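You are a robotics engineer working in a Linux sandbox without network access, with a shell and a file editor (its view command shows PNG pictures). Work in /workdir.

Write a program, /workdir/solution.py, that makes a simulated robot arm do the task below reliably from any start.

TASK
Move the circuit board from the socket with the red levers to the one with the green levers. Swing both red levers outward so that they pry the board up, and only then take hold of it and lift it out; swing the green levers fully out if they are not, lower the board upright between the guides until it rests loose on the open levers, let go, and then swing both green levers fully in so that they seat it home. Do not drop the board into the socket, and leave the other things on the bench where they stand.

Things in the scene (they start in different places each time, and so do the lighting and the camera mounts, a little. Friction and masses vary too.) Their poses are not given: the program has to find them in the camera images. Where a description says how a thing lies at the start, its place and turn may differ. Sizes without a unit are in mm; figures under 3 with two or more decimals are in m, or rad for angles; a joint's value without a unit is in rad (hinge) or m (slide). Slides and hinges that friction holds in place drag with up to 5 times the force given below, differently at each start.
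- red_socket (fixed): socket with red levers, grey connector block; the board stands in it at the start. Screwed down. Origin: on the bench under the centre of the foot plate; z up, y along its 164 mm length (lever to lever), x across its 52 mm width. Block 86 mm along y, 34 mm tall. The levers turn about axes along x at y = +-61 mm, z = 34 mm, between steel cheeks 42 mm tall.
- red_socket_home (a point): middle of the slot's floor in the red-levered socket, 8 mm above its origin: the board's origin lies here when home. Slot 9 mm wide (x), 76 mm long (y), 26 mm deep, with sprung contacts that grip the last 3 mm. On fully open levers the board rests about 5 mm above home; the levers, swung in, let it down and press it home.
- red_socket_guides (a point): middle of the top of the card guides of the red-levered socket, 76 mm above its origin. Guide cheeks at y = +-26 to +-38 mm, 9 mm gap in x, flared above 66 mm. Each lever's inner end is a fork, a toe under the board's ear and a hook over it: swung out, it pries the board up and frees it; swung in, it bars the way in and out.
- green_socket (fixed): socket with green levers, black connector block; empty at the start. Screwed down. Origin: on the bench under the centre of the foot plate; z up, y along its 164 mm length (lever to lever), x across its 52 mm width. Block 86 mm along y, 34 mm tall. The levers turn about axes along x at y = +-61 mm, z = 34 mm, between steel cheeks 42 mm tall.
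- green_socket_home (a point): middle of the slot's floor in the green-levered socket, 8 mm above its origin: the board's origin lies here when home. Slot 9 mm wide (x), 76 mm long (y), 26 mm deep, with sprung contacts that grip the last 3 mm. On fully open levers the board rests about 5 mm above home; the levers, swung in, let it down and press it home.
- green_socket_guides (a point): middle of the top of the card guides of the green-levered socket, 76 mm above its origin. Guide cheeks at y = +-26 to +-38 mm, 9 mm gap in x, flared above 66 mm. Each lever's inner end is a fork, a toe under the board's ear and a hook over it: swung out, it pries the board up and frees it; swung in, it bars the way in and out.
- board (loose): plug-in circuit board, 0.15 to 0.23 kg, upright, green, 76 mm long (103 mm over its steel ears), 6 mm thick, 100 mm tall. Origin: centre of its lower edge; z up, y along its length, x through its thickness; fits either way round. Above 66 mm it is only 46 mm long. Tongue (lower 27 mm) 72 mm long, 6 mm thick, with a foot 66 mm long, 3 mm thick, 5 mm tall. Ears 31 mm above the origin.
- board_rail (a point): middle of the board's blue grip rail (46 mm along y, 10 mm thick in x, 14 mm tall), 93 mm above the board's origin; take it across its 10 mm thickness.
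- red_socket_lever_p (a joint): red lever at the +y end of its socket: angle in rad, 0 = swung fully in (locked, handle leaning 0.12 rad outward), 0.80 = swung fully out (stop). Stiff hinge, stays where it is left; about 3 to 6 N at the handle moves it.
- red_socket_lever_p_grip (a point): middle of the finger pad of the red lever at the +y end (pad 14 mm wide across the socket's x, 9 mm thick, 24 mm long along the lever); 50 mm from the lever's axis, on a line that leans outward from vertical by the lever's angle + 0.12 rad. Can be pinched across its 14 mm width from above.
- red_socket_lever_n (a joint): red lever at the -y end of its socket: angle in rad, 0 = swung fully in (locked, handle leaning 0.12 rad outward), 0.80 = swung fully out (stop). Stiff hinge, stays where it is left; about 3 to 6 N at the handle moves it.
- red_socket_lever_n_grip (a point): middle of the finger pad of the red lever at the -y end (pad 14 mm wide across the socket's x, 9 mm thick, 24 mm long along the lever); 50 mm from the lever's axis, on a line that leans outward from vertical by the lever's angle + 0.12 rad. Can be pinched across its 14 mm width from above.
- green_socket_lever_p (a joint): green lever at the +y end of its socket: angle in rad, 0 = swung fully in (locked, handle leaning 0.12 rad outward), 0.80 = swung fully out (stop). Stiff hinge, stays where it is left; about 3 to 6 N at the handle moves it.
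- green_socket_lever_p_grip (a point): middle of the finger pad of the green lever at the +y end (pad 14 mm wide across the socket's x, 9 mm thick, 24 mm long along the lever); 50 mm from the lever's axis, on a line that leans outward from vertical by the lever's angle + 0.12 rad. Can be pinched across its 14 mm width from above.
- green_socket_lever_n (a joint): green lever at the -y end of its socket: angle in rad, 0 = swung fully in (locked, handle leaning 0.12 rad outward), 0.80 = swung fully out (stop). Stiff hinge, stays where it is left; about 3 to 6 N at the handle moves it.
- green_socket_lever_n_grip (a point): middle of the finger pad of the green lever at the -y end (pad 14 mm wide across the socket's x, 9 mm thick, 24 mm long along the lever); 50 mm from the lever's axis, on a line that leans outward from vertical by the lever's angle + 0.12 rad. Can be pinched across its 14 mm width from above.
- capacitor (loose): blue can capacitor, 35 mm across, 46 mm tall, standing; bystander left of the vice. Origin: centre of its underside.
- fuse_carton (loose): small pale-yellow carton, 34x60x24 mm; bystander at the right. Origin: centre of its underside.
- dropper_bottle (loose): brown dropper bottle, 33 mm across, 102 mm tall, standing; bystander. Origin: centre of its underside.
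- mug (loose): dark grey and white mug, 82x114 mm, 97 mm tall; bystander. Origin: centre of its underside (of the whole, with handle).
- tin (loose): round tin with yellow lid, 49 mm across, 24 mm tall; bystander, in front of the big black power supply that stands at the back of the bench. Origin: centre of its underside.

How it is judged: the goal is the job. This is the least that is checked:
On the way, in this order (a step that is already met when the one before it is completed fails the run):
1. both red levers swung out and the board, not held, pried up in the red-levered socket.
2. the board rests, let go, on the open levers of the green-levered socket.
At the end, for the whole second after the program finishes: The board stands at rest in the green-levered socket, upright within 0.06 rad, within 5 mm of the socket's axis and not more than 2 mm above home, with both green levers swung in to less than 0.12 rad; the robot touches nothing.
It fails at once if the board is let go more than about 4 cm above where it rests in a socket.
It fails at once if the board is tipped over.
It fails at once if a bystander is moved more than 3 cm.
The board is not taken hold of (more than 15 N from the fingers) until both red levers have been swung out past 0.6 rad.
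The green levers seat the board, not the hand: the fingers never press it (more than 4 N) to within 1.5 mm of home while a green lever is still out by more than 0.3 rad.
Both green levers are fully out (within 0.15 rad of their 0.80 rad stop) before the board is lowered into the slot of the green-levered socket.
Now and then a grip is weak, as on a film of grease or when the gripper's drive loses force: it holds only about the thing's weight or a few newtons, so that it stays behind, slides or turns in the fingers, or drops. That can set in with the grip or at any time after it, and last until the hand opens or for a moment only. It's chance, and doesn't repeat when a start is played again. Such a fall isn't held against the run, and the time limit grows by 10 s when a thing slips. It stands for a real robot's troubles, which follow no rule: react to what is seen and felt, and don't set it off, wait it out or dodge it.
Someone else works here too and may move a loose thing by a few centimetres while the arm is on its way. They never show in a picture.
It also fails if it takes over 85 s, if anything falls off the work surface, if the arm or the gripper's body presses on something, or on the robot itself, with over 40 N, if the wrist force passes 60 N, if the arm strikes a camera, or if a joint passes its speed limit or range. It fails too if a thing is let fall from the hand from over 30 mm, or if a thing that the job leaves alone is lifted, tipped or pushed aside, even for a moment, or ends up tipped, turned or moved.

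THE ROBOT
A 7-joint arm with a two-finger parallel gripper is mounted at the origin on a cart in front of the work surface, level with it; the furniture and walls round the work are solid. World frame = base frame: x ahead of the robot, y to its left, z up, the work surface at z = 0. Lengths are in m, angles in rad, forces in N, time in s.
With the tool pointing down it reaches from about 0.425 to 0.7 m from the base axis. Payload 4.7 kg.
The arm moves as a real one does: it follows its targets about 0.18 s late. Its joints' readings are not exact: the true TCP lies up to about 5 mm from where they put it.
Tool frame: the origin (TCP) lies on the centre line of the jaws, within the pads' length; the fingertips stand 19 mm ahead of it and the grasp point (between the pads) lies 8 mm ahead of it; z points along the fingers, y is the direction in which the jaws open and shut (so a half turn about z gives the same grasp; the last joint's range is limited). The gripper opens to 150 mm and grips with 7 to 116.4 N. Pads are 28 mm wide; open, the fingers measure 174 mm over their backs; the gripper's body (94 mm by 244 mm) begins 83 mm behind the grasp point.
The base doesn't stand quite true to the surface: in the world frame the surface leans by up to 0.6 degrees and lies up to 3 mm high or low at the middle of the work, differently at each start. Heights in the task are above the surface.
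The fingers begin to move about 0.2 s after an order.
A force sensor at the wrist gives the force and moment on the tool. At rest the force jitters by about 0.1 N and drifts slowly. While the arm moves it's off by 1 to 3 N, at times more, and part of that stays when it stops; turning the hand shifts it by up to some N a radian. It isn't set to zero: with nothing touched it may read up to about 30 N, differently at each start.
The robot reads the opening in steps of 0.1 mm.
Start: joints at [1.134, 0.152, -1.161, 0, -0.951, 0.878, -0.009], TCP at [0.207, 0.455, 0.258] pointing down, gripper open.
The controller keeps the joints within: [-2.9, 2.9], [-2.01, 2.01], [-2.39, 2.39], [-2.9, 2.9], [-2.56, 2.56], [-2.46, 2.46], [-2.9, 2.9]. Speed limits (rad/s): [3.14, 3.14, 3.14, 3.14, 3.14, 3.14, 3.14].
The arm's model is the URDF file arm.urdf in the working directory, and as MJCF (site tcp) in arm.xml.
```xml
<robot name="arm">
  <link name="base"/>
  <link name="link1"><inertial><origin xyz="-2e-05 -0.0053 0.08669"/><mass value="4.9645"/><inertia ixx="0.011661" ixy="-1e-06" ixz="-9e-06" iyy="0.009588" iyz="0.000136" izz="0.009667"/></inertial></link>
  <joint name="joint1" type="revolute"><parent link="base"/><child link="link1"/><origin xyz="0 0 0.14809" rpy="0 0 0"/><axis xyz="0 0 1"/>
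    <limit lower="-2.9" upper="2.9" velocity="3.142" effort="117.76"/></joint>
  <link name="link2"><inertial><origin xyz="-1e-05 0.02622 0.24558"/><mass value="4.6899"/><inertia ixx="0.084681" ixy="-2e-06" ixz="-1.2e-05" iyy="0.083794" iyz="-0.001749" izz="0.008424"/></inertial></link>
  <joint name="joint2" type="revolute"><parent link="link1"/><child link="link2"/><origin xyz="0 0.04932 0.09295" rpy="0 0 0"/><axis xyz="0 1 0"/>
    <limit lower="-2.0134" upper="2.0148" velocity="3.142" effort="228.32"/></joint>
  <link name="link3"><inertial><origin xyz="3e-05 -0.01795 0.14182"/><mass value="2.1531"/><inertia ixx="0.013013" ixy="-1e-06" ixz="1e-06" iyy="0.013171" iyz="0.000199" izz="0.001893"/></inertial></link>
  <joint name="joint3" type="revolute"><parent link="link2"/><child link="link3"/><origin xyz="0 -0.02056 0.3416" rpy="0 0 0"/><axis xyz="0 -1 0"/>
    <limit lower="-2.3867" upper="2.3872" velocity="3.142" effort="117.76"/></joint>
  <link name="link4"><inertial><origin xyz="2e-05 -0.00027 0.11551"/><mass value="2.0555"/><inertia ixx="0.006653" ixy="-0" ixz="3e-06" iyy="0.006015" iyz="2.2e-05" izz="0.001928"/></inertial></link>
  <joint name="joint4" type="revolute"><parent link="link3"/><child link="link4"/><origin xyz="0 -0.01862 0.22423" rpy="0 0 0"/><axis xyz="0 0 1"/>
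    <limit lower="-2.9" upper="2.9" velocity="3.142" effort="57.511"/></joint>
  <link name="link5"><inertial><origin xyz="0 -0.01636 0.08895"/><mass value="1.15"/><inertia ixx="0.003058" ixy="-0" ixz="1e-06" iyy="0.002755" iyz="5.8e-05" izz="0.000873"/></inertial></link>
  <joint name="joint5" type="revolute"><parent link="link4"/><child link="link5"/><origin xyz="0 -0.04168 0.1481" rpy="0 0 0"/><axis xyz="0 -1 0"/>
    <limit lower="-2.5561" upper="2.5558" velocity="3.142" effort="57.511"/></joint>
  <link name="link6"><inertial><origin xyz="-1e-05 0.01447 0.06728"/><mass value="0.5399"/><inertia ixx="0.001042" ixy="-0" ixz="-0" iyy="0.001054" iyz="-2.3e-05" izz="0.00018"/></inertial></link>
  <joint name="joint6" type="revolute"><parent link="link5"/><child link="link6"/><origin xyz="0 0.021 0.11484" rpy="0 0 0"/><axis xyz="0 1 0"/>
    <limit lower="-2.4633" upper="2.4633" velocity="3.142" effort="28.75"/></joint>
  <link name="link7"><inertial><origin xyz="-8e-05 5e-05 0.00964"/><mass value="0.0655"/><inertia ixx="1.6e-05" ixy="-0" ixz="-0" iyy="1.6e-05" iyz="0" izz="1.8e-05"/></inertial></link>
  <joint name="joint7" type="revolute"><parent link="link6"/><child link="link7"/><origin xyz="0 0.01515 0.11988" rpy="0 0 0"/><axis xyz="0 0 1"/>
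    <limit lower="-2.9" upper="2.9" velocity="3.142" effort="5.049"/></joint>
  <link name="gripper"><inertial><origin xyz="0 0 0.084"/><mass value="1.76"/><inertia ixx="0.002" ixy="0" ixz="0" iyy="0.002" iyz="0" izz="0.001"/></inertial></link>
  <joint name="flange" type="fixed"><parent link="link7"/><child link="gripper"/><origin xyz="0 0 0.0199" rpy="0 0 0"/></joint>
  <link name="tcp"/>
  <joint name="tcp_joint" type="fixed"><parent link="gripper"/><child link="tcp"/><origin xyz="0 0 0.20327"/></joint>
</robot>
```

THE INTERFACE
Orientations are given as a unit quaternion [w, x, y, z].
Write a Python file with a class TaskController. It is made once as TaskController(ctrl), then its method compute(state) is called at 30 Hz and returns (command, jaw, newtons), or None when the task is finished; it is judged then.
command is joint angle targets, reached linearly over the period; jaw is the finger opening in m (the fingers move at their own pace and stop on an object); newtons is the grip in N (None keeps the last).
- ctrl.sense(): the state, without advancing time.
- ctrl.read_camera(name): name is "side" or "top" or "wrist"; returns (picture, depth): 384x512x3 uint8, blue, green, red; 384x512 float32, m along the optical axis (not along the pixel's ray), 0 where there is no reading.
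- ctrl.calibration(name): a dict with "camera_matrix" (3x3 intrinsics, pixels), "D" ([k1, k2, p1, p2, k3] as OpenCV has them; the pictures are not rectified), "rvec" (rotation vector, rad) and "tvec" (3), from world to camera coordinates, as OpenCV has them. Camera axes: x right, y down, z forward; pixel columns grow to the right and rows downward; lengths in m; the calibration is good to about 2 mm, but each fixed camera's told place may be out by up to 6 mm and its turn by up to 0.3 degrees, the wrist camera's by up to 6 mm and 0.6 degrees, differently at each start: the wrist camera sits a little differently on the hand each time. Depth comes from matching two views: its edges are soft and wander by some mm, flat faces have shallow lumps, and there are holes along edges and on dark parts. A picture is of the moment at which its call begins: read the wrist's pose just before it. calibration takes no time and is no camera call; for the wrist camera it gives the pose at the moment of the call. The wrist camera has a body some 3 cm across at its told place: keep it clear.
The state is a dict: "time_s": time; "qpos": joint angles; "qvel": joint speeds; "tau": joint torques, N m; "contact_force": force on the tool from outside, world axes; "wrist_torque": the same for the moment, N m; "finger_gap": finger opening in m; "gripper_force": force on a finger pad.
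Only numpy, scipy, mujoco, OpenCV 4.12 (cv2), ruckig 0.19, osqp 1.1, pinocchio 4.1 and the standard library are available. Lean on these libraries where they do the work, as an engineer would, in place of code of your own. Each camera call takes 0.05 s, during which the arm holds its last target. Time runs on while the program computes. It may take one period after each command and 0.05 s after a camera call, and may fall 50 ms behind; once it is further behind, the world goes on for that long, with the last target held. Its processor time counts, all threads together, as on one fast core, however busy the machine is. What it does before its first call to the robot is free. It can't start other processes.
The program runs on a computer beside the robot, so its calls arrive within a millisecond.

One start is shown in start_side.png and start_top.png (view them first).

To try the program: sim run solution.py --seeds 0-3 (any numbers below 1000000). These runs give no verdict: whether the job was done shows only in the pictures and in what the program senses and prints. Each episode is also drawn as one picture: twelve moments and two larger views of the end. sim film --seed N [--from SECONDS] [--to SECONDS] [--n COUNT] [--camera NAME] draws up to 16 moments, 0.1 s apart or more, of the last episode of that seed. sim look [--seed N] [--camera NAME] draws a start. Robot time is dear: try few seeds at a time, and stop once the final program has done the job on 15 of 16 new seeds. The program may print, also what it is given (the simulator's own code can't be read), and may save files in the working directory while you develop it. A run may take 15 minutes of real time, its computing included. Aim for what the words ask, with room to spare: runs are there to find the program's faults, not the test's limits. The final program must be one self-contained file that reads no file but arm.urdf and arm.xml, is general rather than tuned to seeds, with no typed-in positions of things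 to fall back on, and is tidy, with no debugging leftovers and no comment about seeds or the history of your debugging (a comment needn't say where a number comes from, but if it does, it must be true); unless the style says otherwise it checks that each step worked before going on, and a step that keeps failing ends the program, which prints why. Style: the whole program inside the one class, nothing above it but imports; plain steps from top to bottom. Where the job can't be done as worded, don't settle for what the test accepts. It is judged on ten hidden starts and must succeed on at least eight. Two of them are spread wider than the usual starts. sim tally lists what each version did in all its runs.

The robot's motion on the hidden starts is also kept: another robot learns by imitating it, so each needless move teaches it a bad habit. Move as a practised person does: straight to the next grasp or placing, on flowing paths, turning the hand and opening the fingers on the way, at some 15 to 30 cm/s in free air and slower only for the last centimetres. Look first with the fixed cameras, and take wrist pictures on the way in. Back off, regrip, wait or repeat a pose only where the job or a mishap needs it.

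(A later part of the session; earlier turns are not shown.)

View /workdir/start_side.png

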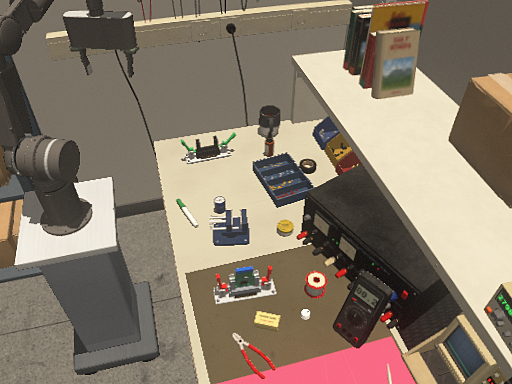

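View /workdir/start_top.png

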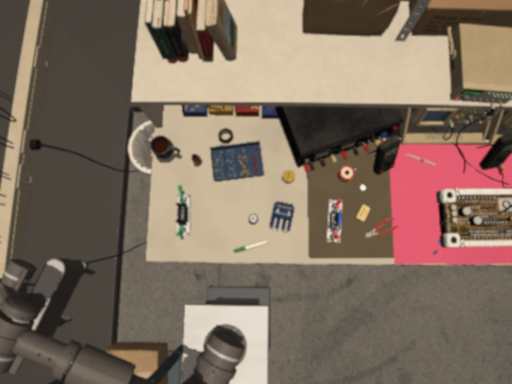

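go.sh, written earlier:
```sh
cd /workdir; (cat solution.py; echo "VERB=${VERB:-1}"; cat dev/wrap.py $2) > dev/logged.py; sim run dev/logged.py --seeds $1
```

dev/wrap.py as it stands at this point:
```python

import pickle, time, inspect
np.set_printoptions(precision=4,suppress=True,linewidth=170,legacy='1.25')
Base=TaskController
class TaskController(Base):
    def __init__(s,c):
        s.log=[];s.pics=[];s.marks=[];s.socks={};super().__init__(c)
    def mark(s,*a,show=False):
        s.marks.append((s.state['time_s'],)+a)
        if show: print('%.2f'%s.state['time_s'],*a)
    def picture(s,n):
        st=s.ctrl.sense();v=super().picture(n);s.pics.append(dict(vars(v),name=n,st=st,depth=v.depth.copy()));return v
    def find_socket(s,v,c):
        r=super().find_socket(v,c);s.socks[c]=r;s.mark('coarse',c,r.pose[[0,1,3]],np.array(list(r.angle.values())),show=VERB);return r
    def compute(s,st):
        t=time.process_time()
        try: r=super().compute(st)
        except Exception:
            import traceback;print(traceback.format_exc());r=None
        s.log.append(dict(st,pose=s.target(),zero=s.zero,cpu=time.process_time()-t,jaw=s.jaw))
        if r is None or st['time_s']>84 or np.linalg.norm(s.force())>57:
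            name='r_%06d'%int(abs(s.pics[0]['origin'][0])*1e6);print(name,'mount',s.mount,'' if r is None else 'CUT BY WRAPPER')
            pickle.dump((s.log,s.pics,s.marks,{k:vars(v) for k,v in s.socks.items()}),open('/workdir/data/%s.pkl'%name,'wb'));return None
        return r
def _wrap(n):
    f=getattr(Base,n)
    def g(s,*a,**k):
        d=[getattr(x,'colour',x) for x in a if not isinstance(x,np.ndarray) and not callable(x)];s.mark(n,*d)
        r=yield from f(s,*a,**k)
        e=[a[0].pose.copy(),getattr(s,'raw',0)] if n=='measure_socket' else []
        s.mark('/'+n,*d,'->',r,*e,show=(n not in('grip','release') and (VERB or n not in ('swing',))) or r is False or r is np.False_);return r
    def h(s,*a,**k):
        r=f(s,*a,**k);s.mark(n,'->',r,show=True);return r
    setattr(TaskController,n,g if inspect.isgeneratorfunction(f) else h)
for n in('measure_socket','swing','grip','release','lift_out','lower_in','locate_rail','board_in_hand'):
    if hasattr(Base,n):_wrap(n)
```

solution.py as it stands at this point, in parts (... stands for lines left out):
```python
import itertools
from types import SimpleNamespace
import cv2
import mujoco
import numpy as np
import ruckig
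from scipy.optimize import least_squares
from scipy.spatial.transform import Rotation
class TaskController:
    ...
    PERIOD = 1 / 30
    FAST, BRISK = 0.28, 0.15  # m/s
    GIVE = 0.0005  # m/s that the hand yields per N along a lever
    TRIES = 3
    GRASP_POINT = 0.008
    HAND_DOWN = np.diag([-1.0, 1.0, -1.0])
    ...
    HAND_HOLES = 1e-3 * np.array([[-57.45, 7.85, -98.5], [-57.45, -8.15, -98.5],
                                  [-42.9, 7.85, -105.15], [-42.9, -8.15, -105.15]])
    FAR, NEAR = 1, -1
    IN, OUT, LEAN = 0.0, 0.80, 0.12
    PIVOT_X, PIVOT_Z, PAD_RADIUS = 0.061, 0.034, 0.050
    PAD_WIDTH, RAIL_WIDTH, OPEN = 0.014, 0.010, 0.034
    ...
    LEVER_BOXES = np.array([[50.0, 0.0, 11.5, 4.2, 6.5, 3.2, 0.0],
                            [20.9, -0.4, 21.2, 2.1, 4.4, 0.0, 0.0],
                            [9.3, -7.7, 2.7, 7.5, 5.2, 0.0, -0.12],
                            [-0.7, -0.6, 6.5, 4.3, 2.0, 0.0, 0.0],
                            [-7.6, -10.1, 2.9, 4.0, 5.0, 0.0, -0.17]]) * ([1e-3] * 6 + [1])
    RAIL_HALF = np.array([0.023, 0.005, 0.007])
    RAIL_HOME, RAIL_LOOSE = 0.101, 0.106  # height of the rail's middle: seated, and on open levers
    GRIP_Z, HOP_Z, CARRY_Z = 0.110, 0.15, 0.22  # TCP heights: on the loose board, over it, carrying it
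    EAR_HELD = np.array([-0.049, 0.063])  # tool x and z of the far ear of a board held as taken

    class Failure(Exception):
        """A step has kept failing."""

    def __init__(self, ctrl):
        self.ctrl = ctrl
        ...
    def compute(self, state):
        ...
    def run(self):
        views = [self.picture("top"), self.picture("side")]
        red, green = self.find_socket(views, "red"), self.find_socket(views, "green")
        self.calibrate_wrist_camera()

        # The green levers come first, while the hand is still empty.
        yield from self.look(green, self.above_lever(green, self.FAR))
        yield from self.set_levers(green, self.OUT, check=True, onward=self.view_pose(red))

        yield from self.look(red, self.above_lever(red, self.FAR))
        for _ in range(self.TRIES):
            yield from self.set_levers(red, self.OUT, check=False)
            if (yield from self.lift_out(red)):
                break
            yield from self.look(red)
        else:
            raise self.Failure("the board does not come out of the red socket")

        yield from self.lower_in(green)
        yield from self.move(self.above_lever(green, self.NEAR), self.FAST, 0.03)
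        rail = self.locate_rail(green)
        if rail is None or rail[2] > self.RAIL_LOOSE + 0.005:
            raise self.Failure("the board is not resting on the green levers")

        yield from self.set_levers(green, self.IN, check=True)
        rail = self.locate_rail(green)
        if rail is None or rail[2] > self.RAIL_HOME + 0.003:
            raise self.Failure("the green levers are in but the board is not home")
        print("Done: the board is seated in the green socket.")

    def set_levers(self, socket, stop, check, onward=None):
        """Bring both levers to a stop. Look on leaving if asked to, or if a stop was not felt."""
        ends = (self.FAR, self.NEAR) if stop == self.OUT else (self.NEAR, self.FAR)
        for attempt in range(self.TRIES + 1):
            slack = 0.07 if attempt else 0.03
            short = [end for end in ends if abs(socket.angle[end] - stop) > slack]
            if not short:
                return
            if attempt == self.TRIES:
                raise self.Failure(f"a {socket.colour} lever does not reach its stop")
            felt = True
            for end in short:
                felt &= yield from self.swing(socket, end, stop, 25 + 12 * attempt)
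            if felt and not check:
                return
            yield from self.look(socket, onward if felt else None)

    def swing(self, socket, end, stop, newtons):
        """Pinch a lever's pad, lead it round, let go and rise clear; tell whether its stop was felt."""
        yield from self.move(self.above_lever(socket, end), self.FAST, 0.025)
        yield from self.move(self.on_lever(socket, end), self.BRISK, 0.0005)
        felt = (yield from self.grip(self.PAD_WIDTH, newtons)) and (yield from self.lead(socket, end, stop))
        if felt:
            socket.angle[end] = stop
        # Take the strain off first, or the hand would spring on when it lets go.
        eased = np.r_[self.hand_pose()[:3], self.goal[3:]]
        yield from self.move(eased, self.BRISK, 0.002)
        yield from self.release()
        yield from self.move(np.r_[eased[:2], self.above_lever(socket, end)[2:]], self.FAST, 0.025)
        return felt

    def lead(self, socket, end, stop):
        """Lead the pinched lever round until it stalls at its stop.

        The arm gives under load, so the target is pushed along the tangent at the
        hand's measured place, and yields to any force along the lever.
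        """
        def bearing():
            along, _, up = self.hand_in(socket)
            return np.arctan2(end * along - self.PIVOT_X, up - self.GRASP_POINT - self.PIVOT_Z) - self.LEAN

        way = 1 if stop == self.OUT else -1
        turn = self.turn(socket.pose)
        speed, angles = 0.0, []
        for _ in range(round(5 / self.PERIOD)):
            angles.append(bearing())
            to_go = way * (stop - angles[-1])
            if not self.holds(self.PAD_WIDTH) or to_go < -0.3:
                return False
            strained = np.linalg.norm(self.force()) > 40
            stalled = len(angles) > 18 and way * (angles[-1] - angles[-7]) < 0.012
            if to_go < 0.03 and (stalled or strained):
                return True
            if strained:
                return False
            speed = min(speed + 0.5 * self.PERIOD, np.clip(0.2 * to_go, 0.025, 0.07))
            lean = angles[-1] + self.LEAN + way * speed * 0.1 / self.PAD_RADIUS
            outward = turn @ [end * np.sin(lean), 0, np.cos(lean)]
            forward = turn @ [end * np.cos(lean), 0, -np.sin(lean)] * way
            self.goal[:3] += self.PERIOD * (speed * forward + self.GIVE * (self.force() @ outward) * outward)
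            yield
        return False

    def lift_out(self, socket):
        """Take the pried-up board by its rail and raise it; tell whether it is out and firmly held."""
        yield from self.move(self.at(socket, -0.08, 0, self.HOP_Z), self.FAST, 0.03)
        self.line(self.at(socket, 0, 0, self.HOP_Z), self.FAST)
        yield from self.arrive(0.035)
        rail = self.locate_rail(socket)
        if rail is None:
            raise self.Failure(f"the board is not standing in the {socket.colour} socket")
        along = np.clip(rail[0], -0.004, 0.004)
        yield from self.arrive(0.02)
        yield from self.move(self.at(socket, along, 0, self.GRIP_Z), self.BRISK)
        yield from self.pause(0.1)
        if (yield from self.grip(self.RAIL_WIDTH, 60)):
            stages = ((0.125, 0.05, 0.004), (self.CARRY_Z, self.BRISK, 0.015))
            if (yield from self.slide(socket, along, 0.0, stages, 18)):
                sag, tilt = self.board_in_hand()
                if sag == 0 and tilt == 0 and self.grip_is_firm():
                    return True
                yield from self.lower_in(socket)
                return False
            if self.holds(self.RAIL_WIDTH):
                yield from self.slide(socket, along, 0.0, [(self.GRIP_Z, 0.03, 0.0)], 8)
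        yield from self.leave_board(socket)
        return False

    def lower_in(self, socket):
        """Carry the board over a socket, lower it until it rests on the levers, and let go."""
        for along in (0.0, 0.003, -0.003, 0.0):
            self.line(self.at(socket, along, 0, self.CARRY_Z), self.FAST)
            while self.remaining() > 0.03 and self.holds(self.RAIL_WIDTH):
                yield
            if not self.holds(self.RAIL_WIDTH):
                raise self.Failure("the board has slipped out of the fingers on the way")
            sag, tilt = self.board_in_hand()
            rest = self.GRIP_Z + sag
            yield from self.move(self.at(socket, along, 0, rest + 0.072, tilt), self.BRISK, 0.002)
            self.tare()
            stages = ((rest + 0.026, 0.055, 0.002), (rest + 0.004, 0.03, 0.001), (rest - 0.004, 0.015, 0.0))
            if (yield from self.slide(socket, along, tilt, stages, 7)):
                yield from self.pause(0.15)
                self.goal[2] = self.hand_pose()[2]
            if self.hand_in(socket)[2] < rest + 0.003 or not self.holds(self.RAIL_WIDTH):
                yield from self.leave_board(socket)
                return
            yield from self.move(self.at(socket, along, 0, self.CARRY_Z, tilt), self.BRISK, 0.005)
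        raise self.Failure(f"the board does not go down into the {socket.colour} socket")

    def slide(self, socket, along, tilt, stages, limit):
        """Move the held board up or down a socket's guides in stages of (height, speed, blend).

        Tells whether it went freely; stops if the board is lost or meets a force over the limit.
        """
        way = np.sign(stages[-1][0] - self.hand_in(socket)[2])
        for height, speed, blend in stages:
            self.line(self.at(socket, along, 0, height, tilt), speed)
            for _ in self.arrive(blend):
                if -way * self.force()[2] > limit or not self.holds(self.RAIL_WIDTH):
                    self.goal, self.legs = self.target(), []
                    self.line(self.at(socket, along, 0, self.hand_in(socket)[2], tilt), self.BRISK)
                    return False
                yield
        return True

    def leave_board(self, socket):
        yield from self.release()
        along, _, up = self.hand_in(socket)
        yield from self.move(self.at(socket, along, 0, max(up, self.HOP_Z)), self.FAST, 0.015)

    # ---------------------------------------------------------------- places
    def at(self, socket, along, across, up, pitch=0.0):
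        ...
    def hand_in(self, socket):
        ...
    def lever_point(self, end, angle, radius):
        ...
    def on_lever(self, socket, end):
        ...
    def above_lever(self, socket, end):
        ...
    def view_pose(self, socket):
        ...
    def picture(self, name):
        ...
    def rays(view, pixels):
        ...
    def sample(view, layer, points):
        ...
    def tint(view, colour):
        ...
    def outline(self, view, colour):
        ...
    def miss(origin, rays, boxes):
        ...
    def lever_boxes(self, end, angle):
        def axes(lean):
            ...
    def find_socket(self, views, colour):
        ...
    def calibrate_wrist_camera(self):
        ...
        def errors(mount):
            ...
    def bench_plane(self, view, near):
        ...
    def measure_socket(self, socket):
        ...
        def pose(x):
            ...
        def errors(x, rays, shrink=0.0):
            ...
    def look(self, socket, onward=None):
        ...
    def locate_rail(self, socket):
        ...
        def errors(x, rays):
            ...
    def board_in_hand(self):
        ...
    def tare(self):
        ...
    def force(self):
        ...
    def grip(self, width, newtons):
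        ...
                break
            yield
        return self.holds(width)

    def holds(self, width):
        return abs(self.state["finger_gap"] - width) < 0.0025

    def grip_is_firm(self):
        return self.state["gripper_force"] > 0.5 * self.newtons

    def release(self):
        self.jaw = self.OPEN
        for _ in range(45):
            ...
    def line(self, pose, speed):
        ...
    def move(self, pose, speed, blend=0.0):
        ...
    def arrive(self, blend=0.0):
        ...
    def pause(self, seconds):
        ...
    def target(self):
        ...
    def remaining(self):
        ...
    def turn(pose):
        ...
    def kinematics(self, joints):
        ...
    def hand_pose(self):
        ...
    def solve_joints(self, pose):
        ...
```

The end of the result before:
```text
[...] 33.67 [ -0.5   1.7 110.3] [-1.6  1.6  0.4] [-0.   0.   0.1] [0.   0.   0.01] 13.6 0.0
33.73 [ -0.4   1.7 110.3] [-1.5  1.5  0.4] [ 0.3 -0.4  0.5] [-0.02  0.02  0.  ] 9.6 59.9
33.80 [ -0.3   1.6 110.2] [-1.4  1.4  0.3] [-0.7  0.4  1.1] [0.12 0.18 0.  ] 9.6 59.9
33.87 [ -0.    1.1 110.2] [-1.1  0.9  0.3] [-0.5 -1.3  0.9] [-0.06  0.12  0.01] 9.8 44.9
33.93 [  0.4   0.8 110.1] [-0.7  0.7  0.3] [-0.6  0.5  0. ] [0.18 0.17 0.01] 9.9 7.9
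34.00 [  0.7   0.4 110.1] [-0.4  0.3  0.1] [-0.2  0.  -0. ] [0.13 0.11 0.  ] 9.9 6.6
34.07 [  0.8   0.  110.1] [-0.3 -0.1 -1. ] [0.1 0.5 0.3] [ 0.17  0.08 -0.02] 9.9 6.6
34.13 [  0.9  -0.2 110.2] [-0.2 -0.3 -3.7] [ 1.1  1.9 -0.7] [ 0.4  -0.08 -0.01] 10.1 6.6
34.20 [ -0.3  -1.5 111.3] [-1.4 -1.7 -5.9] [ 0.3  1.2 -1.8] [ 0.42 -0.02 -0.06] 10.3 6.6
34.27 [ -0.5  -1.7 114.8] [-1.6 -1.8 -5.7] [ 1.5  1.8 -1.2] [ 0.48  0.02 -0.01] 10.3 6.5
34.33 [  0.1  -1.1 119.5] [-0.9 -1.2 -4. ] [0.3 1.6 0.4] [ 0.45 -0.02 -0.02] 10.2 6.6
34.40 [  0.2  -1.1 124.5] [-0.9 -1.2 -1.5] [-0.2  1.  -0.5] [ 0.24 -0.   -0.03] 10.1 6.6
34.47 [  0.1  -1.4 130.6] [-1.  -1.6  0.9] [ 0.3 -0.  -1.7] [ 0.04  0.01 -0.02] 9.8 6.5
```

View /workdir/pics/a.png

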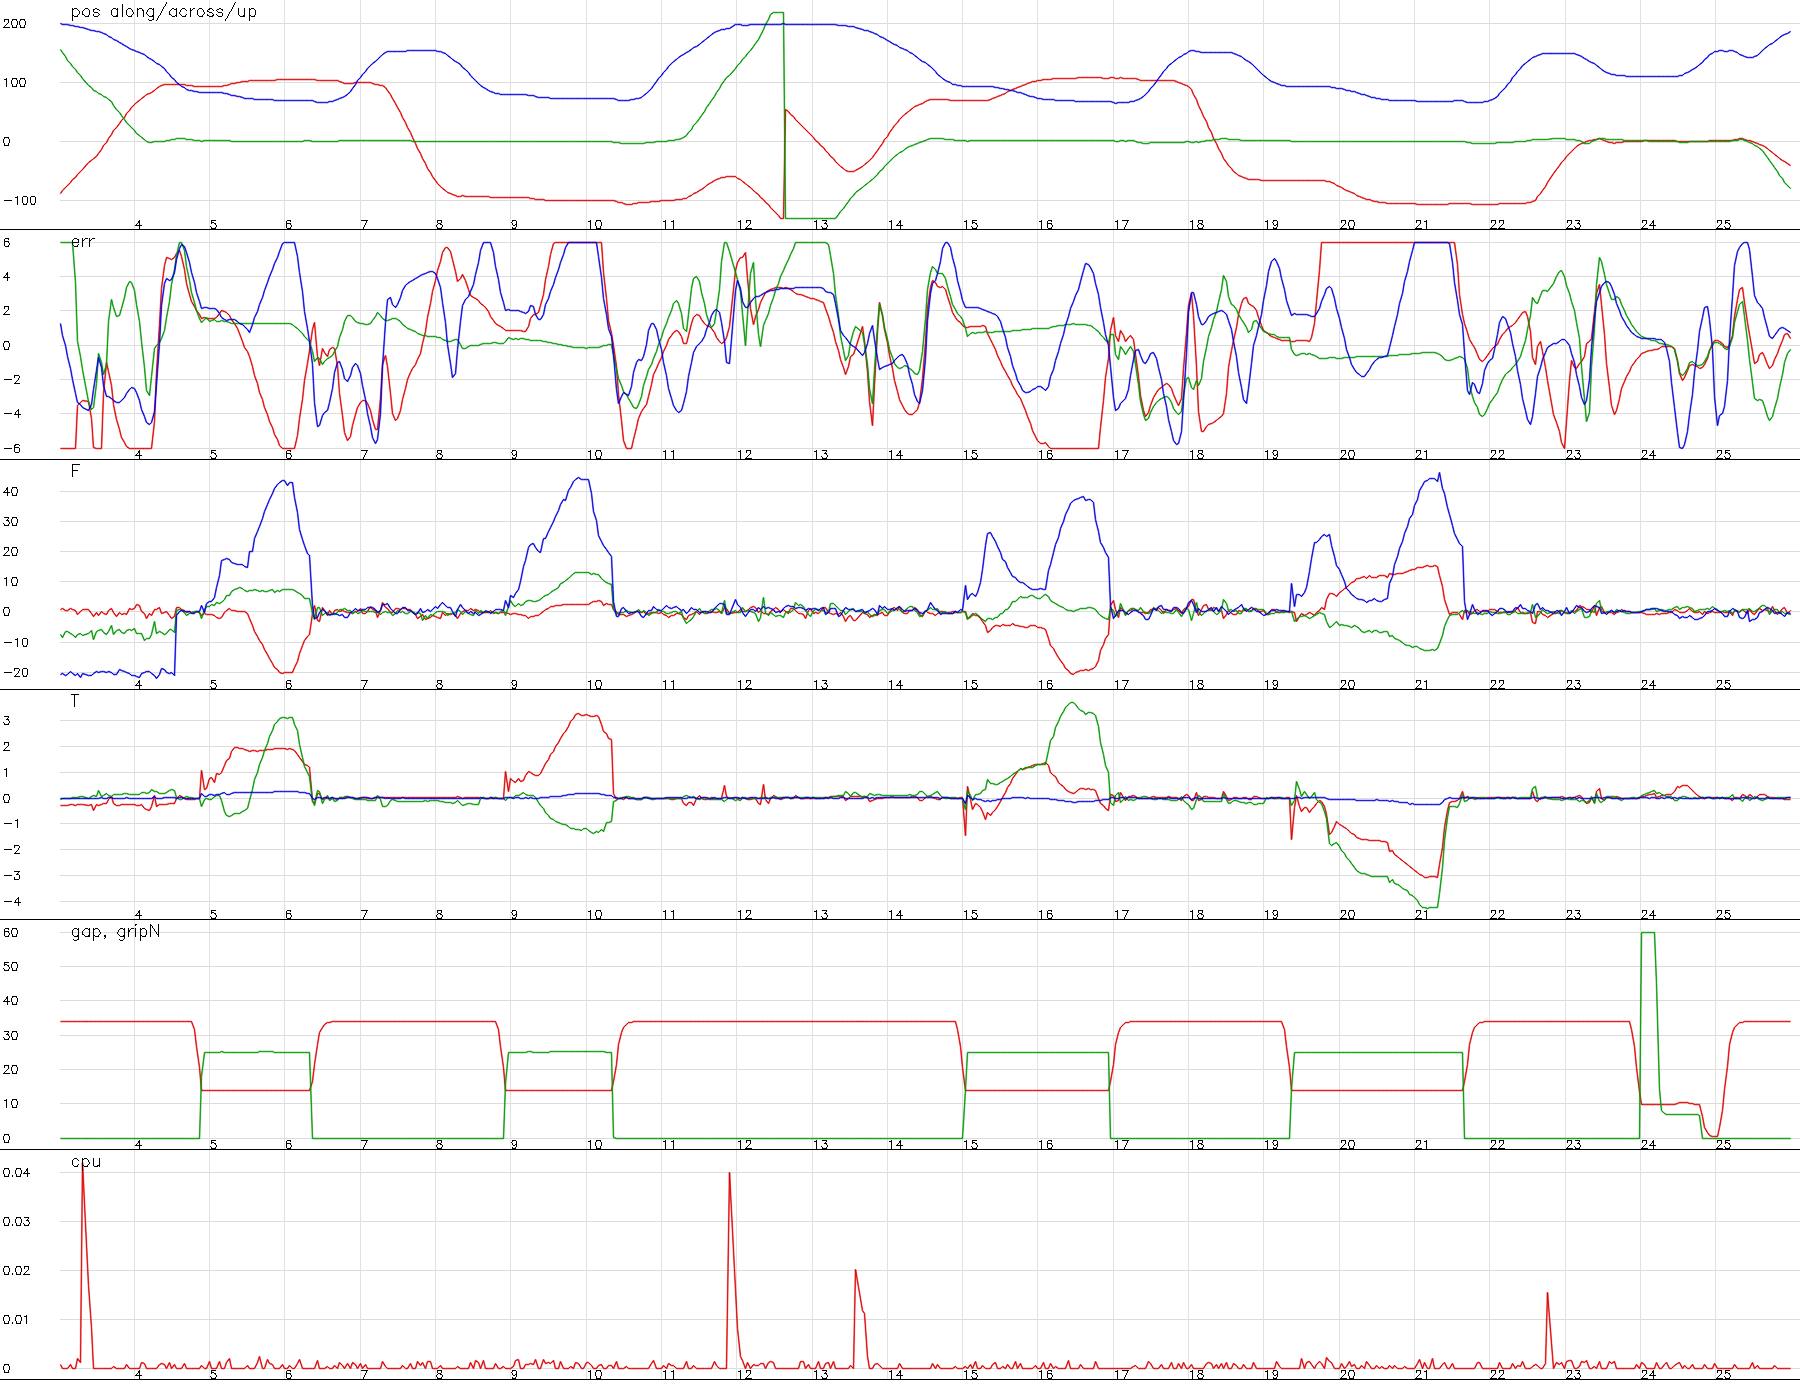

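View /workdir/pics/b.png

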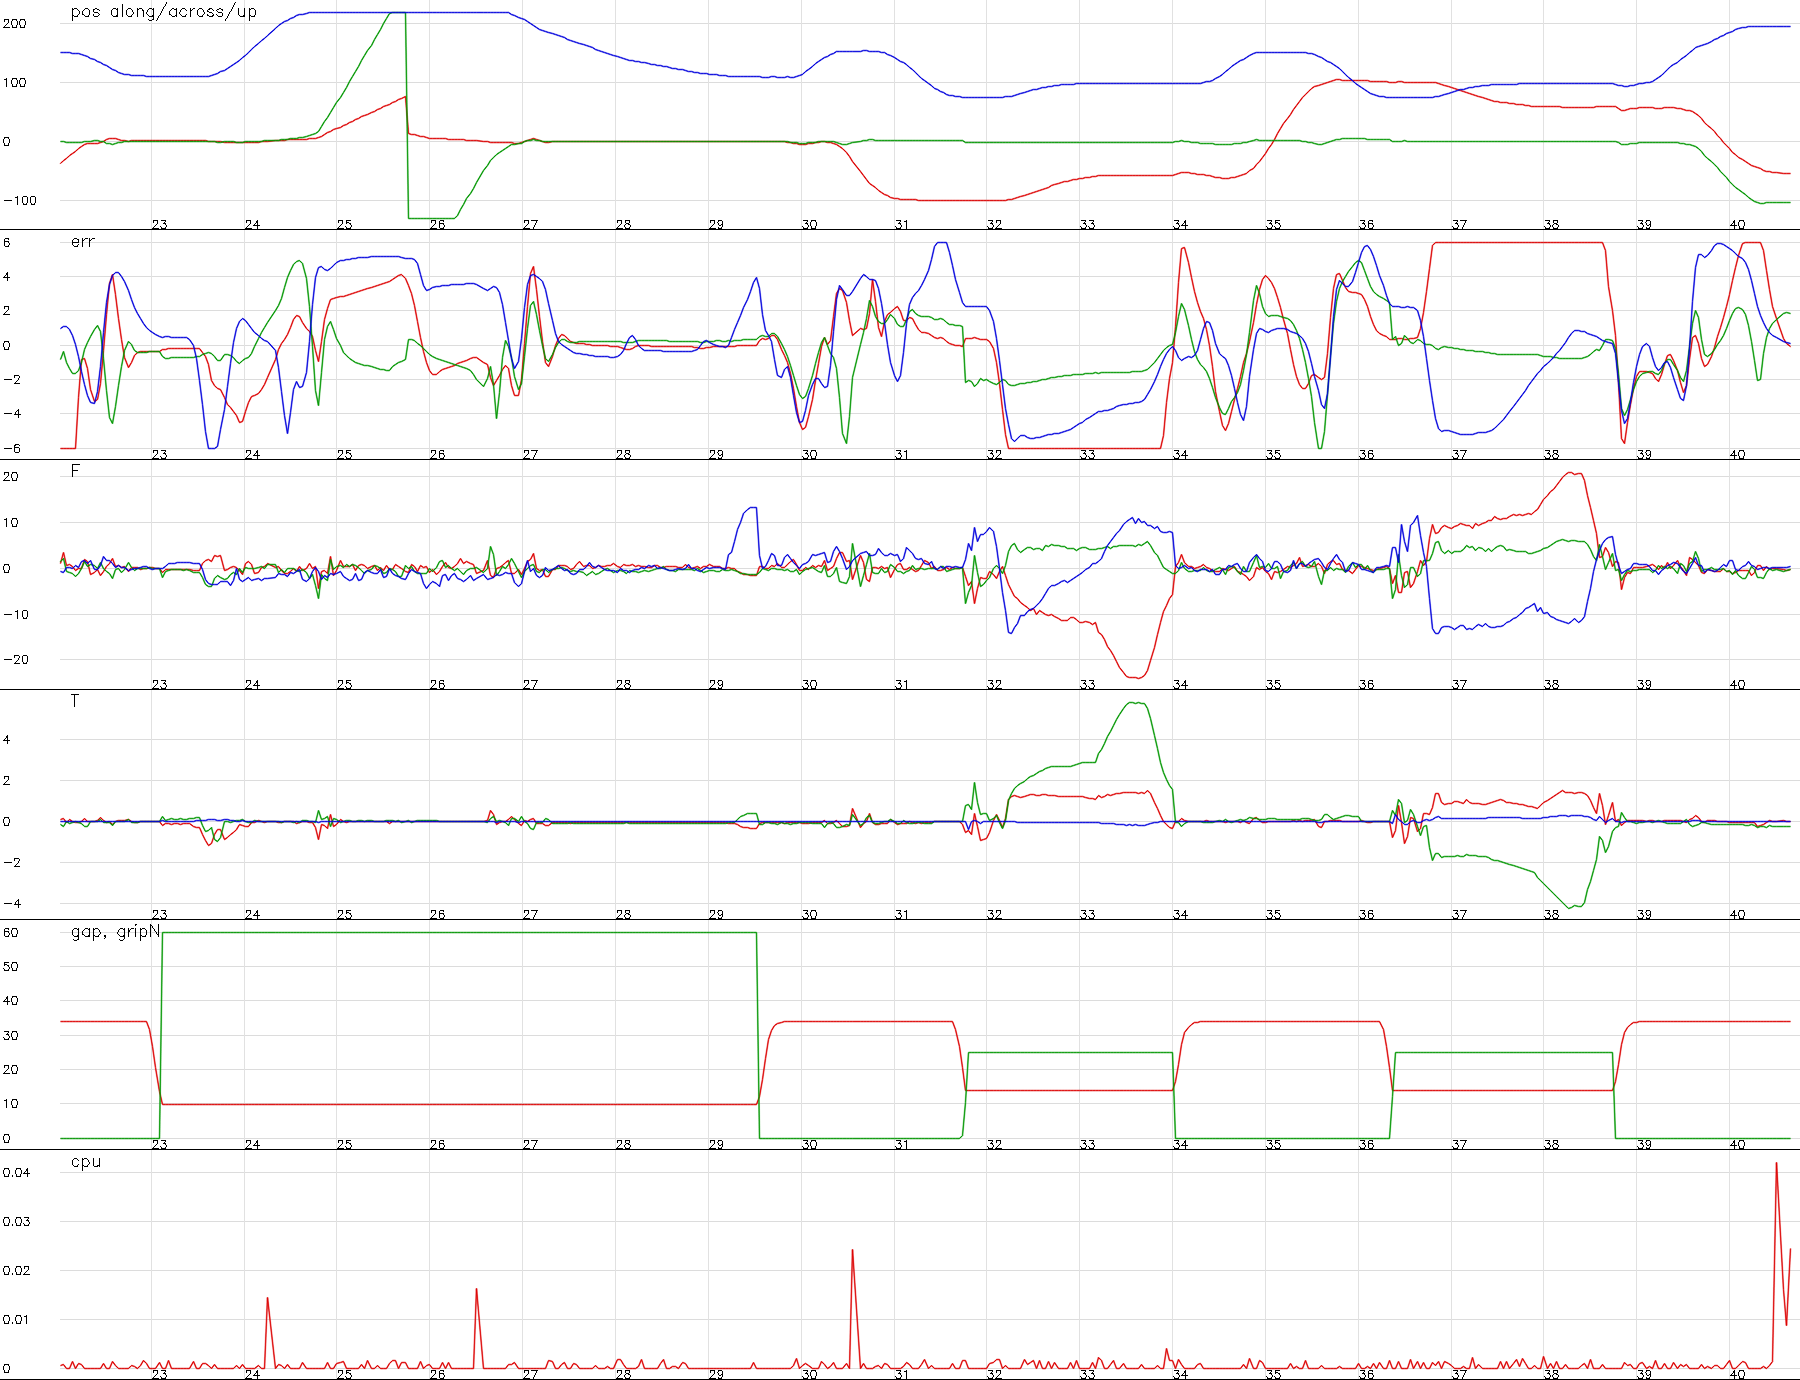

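```bash
cd /workdir; cat > dev/ed.py <<'E'
s=open('/workdir/solution.py').read()
def cut(a,b,new):
    global s
    i=s.index(a);j=s.index(b,i);s=s[:i]+new+s[j:]
def rep(a,b):
    global s
    assert s.count(a)==1,(a,s.count(a));s=s.replace(a,b)
def save(): open('/workdir/solution.py','w').write(s)
E
cd dev; python3 - <<'E'
from ed import *
rep("slack = 0.07 if attempt else 0.03","slack = 0.07 if attempt else 0.04")
cut("        for _ in range(self.TRIES):\n            yield from self.set_levers(red","        yield from self.lower_in(green)",'''        yield from self.set_levers(red, self.OUT, check=False)
        yield from self.lift_out(red)

''')
cut("        yield from self.move(eased","        return felt",'''        yield from self.move(eased, self.BRISK, 0.002)
        yield from self.release(np.r_[eased[:2], self.above_lever(socket, end)[2:]], 0.025)
''')
cut("        way = 1 if stop == self.OUT","            lean = angles[-1]",'''        # The arm is much stiffer downward than sideways, so it meets the outer stop more slowly.
        way, creep = (1, 0.011) if stop == self.OUT else (-1, 0.025)
        slip = 0.1 * abs(stop - socket.angle[end])
        turn = self.turn(socket.pose)
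        speed, angles = 0.0, []
        for _ in range(round(5 / self.PERIOD)):
            angles.append(bearing())
            to_go = way * (stop - angles[-1])
            if not self.holds(self.PAD_WIDTH) or to_go < -0.35:
                return False
            strained = np.linalg.norm(self.force()) > 40
            stalled = len(angles) > 20 and way * (angles[-1] - angles[-5]) < 0.25 * creep
            if to_go < 0.03 and (stalled or strained):
                return True
            if strained:
                return False
            moving = way * (angles[-1] - angles[0]) > 0.02
            wanted = np.clip(0.13 * (to_go + slip), creep, 0.07 if moving else 0.035)
            speed = min(speed + 0.4 * self.PERIOD, wanted)
''')
cut("    def lift_out","    def lower_in",'''    def lift_out(self, socket):
        """Take the pried-up board by its rail and raise it clear; set it back and regrip if it slips."""
        yield from self.move(self.at(socket, 0, 0, self.HOP_Z), self.FAST, 0.04)
        rail = self.locate_rail(socket)
        if rail is None or rail[2] < self.RAIL_HOME + 0.002:
            rail = yield from self.pry_again(socket)
        along = np.clip(rail[0], -0.004, 0.004)
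        yield from self.arrive(0.02)
        for _ in range(2 * self.TRIES):
            yield from self.move(self.at(socket, along, 0, self.GRIP_Z), self.BRISK)
            yield from self.pause(0.1)
            held = yield from self.grip(self.RAIL_WIDTH, 60)
            stages = ((self.GRIP_Z + 0.015, 0.05, 0.004), (self.CARRY_Z, self.BRISK, 0.015))
            if held and (yield from self.slide(socket, along, 0.0, stages, 18)):
                if self.board_in_hand() == (0.0, 0.0):
                    return
                yield from self.lower_in(socket)
                continue
            jammed = self.holds(self.RAIL_WIDTH) and self.force()[2] < -15
            if self.holds(self.RAIL_WIDTH):
                yield from self.slide(socket, along, 0.0, [(self.GRIP_Z, 0.05, 0.001)], 8)
            yield from self.release(self.at(socket, along, 0, self.HOP_Z) if jammed else self.goal, 0.015)
            if jammed:
                yield from self.pry_again(socket)
        raise self.Failure(f"the board does not come out of the {socket.colour} socket")

    def pry_again(self, socket):
        """The board is not free: look at the levers, finish their swing and come back over the rail."""
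        yield from self.look(socket)
        yield from self.set_levers(socket, self.OUT, check=True)
        rail = self.locate_rail(socket)
        if rail is None:
            raise self.Failure(f"the board is not standing in the {socket.colour} socket")
        yield from self.move(self.at(socket, 0, 0, self.HOP_Z), self.FAST, 0.01)
        return rail

''')
rep("                yield from self.leave_board(socket)\n                return\n","                yield from self.release(self.at(socket, along, 0, self.HOP_Z), 0.02)\n                return\n")
cut("    def leave_board","    # ------","")
rep('''        Tells whether it went freely; stops if the board is lost or meets a force over the limit.
        """
        way = np.sign(stages[-1][0] - self.hand_in(socket)[2])
''','''        Tells whether it went freely. Stops if the board meets a force over the limit,
        if it is lost, or if the grip weakens on the way up.
        """
        way = 1 if stages[-1][0] == self.CARRY_Z else -1
''')
rep('''                if -way * self.force()[2] > limit or not self.holds(self.RAIL_WIDTH):''','''                weak = way > 0 and self.state["gripper_force"] < 0.5 * self.newtons
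                if weak or -way * self.force()[2] > limit or not self.holds(self.RAIL_WIDTH):''')
cut("    def grip_is_firm","    # ------",'''    def release(self, away, blend):
        """Open the fingers and draw away to a pose."""
        self.jaw = self.OPEN
        yield from self.pause(0.1)
        self.line(away, self.FAST)
        for _ in self.pause(1.0):
            if self.state["finger_gap"] > self.PAD_WIDTH + 0.004:
                return (yield from self.arrive(blend))
            yield
        raise self.Failure("the fingers do not open")

''')
rep("[-0.049, 0.063]","[-0.0495, 0.065]")
save()
w=open('wrap.py').read()
w=w.replace("        r=yield from f(s,*a,**k)\n","        i0=len(s.log)\n        r=yield from f(s,*a,**k)\n        L=[l for l in s.log[i0:] if l['gripper_force']>0 and l['jaw']==0]\n").replace("        s.mark('/'+n,*d,'->',r,*e,","        if L: e+=['Fmax %.0f'%max(np.linalg.norm(l['contact_force']-l['zero'][:3]) for l in L),'WEAK@%.2f'%[l for l in L if l['gripper_force']<15][2]['time_s'] if sum(l['gripper_force']<15 for l in L)>2 else '']\n        s.mark('/'+n,*d,'->',r,*e,")
open('wrap.py','w').write(w)
E
bash go.sh 4-7
```

```text
seed 4: ran (47.3 s)
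  peaks (forces smoothed over 0.04 s; joint_speed as a share of its limit): {'wrist_N': 44.01, 'joint_speed': 0.33}
  printed:
    0.00 coarse red [ 0.5776  0.2322 -0.2953] [0. 0.]
    0.00 coarse green [ 0.4837 -0.3946 -0.2431] [0.32 0.48]
    3.63 /measure_socket green -> True [ 0.4774 -0.3934  0.005  -0.2425  0.0158 -0.0051] [0.2834 0.478 ]
    7.87 /swing green 1 0.8 25 -> True Fmax 43 
    12.40 /swing green -1 0.8 25 -> True Fmax 26 
    13.55 /measure_socket green -> True [ 0.4776 -0.3933  0.0051 -0.2422  0.0155 -0.0047] [0.7823 0.7648]
    15.27 /measure_socket red -> True [ 0.5742  0.2246  0.0013 -0.3067  0.0182 -0.0036] [ 0.0048 -0.0039]
    20.13 /swing red 1 0.8 25 -> True Fmax 45 
    25.70 /swing red -1 0.8 25 -> True Fmax 43 
    26.27 locate_rail -> [-0.0001  0.0003  0.106 ]
    28.68 ear [-0.0492 -0.0006  0.0646]
    28.68 board_in_hand -> (0.0, -0.0)
    28.68 /lift_out red -> None Fmax 5 
    31.17 ear [-0.0491 -0.0006  0.0654]
    31.17 board_in_hand -> (0.0, -0.0)
    34.68 /lower_in green -> None Fmax 9 
    35.25 locate_rail -> [ 0.0007 -0.0004  0.1045]
    39.73 /swing green -1 0.0 25 -> True Fmax 45 
    44.47 /swing green 1 0.0 25 -> True Fmax 24 
    45.95 /measure_socket green -> True [ 0.4777 -0.3937  0.005  -0.2427  0.0155 -0.0053] [-0.0139 -0.0134]
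    45.95 locate_rail -> [0.0007 0.0002 0.0991]
    Done: the board is seated in the green socket.
    r_345748 mount [-0.0006  0.0026 -0.004   0.0055] 
seed 5: ran (47.5 s)
  peaks (forces smoothed over 0.04 s; joint_speed as a share of its limit): {'wrist_N': 45.81, 'joint_speed': 0.33}
  printed:
    0.00 coarse red [ 0.4816 -0.4276 -0.2068] [0. 0.]
    0.00 coarse green [ 0.5857  0.2419 -0.3237] [0.16 0.32]
    2.20 /measure_socket green -> True [ 0.5824  0.2419 -0.0005 -0.3315  0.0122  0.006 ] [0.2514 0.4118]
    6.67 /swing green 1 0.8 25 -> True Fmax 44 
    12.17 /swing green -1 0.8 25 -> True Fmax 43 
    13.32 /measure_socket green -> True [ 0.584   0.2431 -0.0008 -0.3326  0.0133  0.0081] [0.8042 0.8102]
    15.20 /measure_socket red -> True [ 0.4755 -0.4236 -0.0042 -0.1627  0.0072  0.0096] [-0.0033 -0.0049]
    19.93 /swing red 1 0.8 25 -> True Fmax 45 
    25.17 /swing red -1 0.8 25 -> True Fmax 43 
    25.70 locate_rail -> [ 0.0014 -0.0004  0.1044]
    28.12 ear [-0.0487 -0.0004  0.0672]
    28.12 board_in_hand -> (0.0, -0.0)
    28.12 /lift_out red -> None Fmax 6 
    30.77 ear [-0.0487 -0.0004  0.0672]
    30.77 board_in_hand -> (0.0, -0.0)
    33.92 /lower_in green -> None Fmax 7 
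    34.48 locate_rail -> [-0.0011  0.0005  0.1065]
    39.03 /swing green -1 0.0 25 -> True Fmax 45 
    44.67 /swing green 1 0.0 25 -> True Fmax 43 
    46.15 /measure_socket green -> True [ 0.584   0.2428 -0.0008 -0.3318  0.0118  0.0074] [-0.0013  0.0078]
    46.15 locate_rail -> [0.0007 0.0008 0.1017]
    Done: the board is seated in the green socket.
    r_312122 mount [-0.0023  0.0049  0.0002 -0.0048] 
seed 6: ran (46.33 s)
  peaks (forces smoothed over 0.04 s; joint_speed as a share of its limit): {'wrist_N': 44.05, 'joint_speed': 0.39}
  printed:
    0.00 coarse red [ 0.4874  0.2315 -0.0252] [0. 0.]
    0.00 coarse green [ 0.4488 -0.3653 -0.1232] [0.48 0.48]
    3.50 /measure_socket green -> True [ 0.442  -0.3602  0.0028 -0.1351  0.0163 -0.0017] [0.4163 0.6822]
    7.53 /swing green 1 0.8 25 -> True Fmax 44 
    12.67 /swing green -1 0.8 25 -> True Fmax 42 
    13.82 /measure_socket green -> True [ 0.4424 -0.3602  0.0028 -0.1332  0.0165 -0.0023] [0.7786 0.7854]
    15.37 /measure_socket red -> True [ 0.4747  0.2284  0.0027 -0.1012  0.0203  0.0062] [ 0.008  -0.0041]
    19.83 /swing red 1 0.8 25 -> True Fmax 45 
    25.03 /swing red -1 0.8 25 -> True Fmax 44 
    25.60 locate_rail -> [-0.0002 -0.0004  0.1057]
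    28.02 ear [-0.0506 -0.0012  0.0649]
    28.02 board_in_hand -> (0.0, -0.0)
    28.02 /lift_out red -> None Fmax 5 
    30.37 ear [-0.0491 -0.0003  0.0648]
    30.37 board_in_hand -> (0.0, -0.0)
    33.88 /lower_in green -> None Fmax 13 
    34.45 locate_rail -> [ 0.0012 -0.0005  0.1051]
    38.87 /swing green -1 0.0 25 -> True Fmax 44 
    43.50 /swing green 1 0.0 25 -> True Fmax 22 
    44.98 /measure_socket green -> True [ 0.4422 -0.3604  0.0028 -0.1327  0.016  -0.0023] [-0.0034 -0.0228]
    44.98 locate_rail -> [ 0.0006 -0.0002  0.0998]
    Done: the board is seated in the green socket.
    r_329945 mount [-0.0026 -0.0011  0.0044  0.0037] 
seed 7: ran (45.67 s)
  peaks (forces smoothed over 0.04 s; joint_speed as a share of its limit): {'wrist_N': 43.6, 'joint_speed': 0.24}
  printed:
    0.00 coarse red [ 0.4869 -0.3395 -0.2121] [0. 0.]
    0.00 coarse green [0.5545 0.2623 0.2278] [0.64 0.16]
    1.90 /measure_socket green -> True [0.5532 0.2519 0.0039 0.2132 0.01   0.0039] [0.5848 0.234 ]
    5.80 /swing green 1 0.8 25 -> True Fmax 44 
    11.37 /swing green -1 0.8 25 -> True Fmax 42 
    12.52 /measure_socket green -> True [0.5543 0.2539 0.0037 0.2147 0.0086 0.008 ] [0.8047 0.7912]
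    14.03 /measure_socket red -> True [ 0.4783 -0.3396  0.0002 -0.2028  0.0088 -0.0014] [-0.0006 -0.0129]
    18.63 /swing red 1 0.8 25 -> True Fmax 43 
    23.83 /swing red -1 0.8 25 -> True Fmax 43 
    24.37 locate_rail -> [0.0019 0.0001 0.1043]
    26.78 ear [-0.049   0.0001  0.0675]
    26.78 board_in_hand -> (0.0, -0.0)
    26.78 /lift_out red -> None Fmax 4 
    29.17 ear [-0.0492  0.0001  0.0671]
    29.17 board_in_hand -> (0.0, -0.0)
    32.35 /lower_in green -> None Fmax 6 
    32.92 locate_rail -> [-0.0005  0.0008  0.1062]
    37.47 /swing green -1 0.0 25 -> True Fmax 44 
    42.83 /swing green 1 0.0 25 -> True Fmax 42 
    44.32 /measure_socket green -> True [0.5546 0.2539 0.0038 0.2165 0.0098 0.0077] [-0.007  -0.0053]
    44.32 locate_rail -> [ 0.0005 -0.0003  0.1014]
    Done: the board is seated in the green socket.
    r_329938 mount [ 0.0014 -0.0002  0.0015  0.0038] 
seed 4 drawn, picture: /workdir/pics/film_15_4.png
seed 5 drawn, picture: /workdir/pics/film_15_5.png
seed 6 drawn, picture: /workdir/pics/film_15_6.png
seed 7 drawn, picture: /workdir/pics/film_15_7.png
4 run
```

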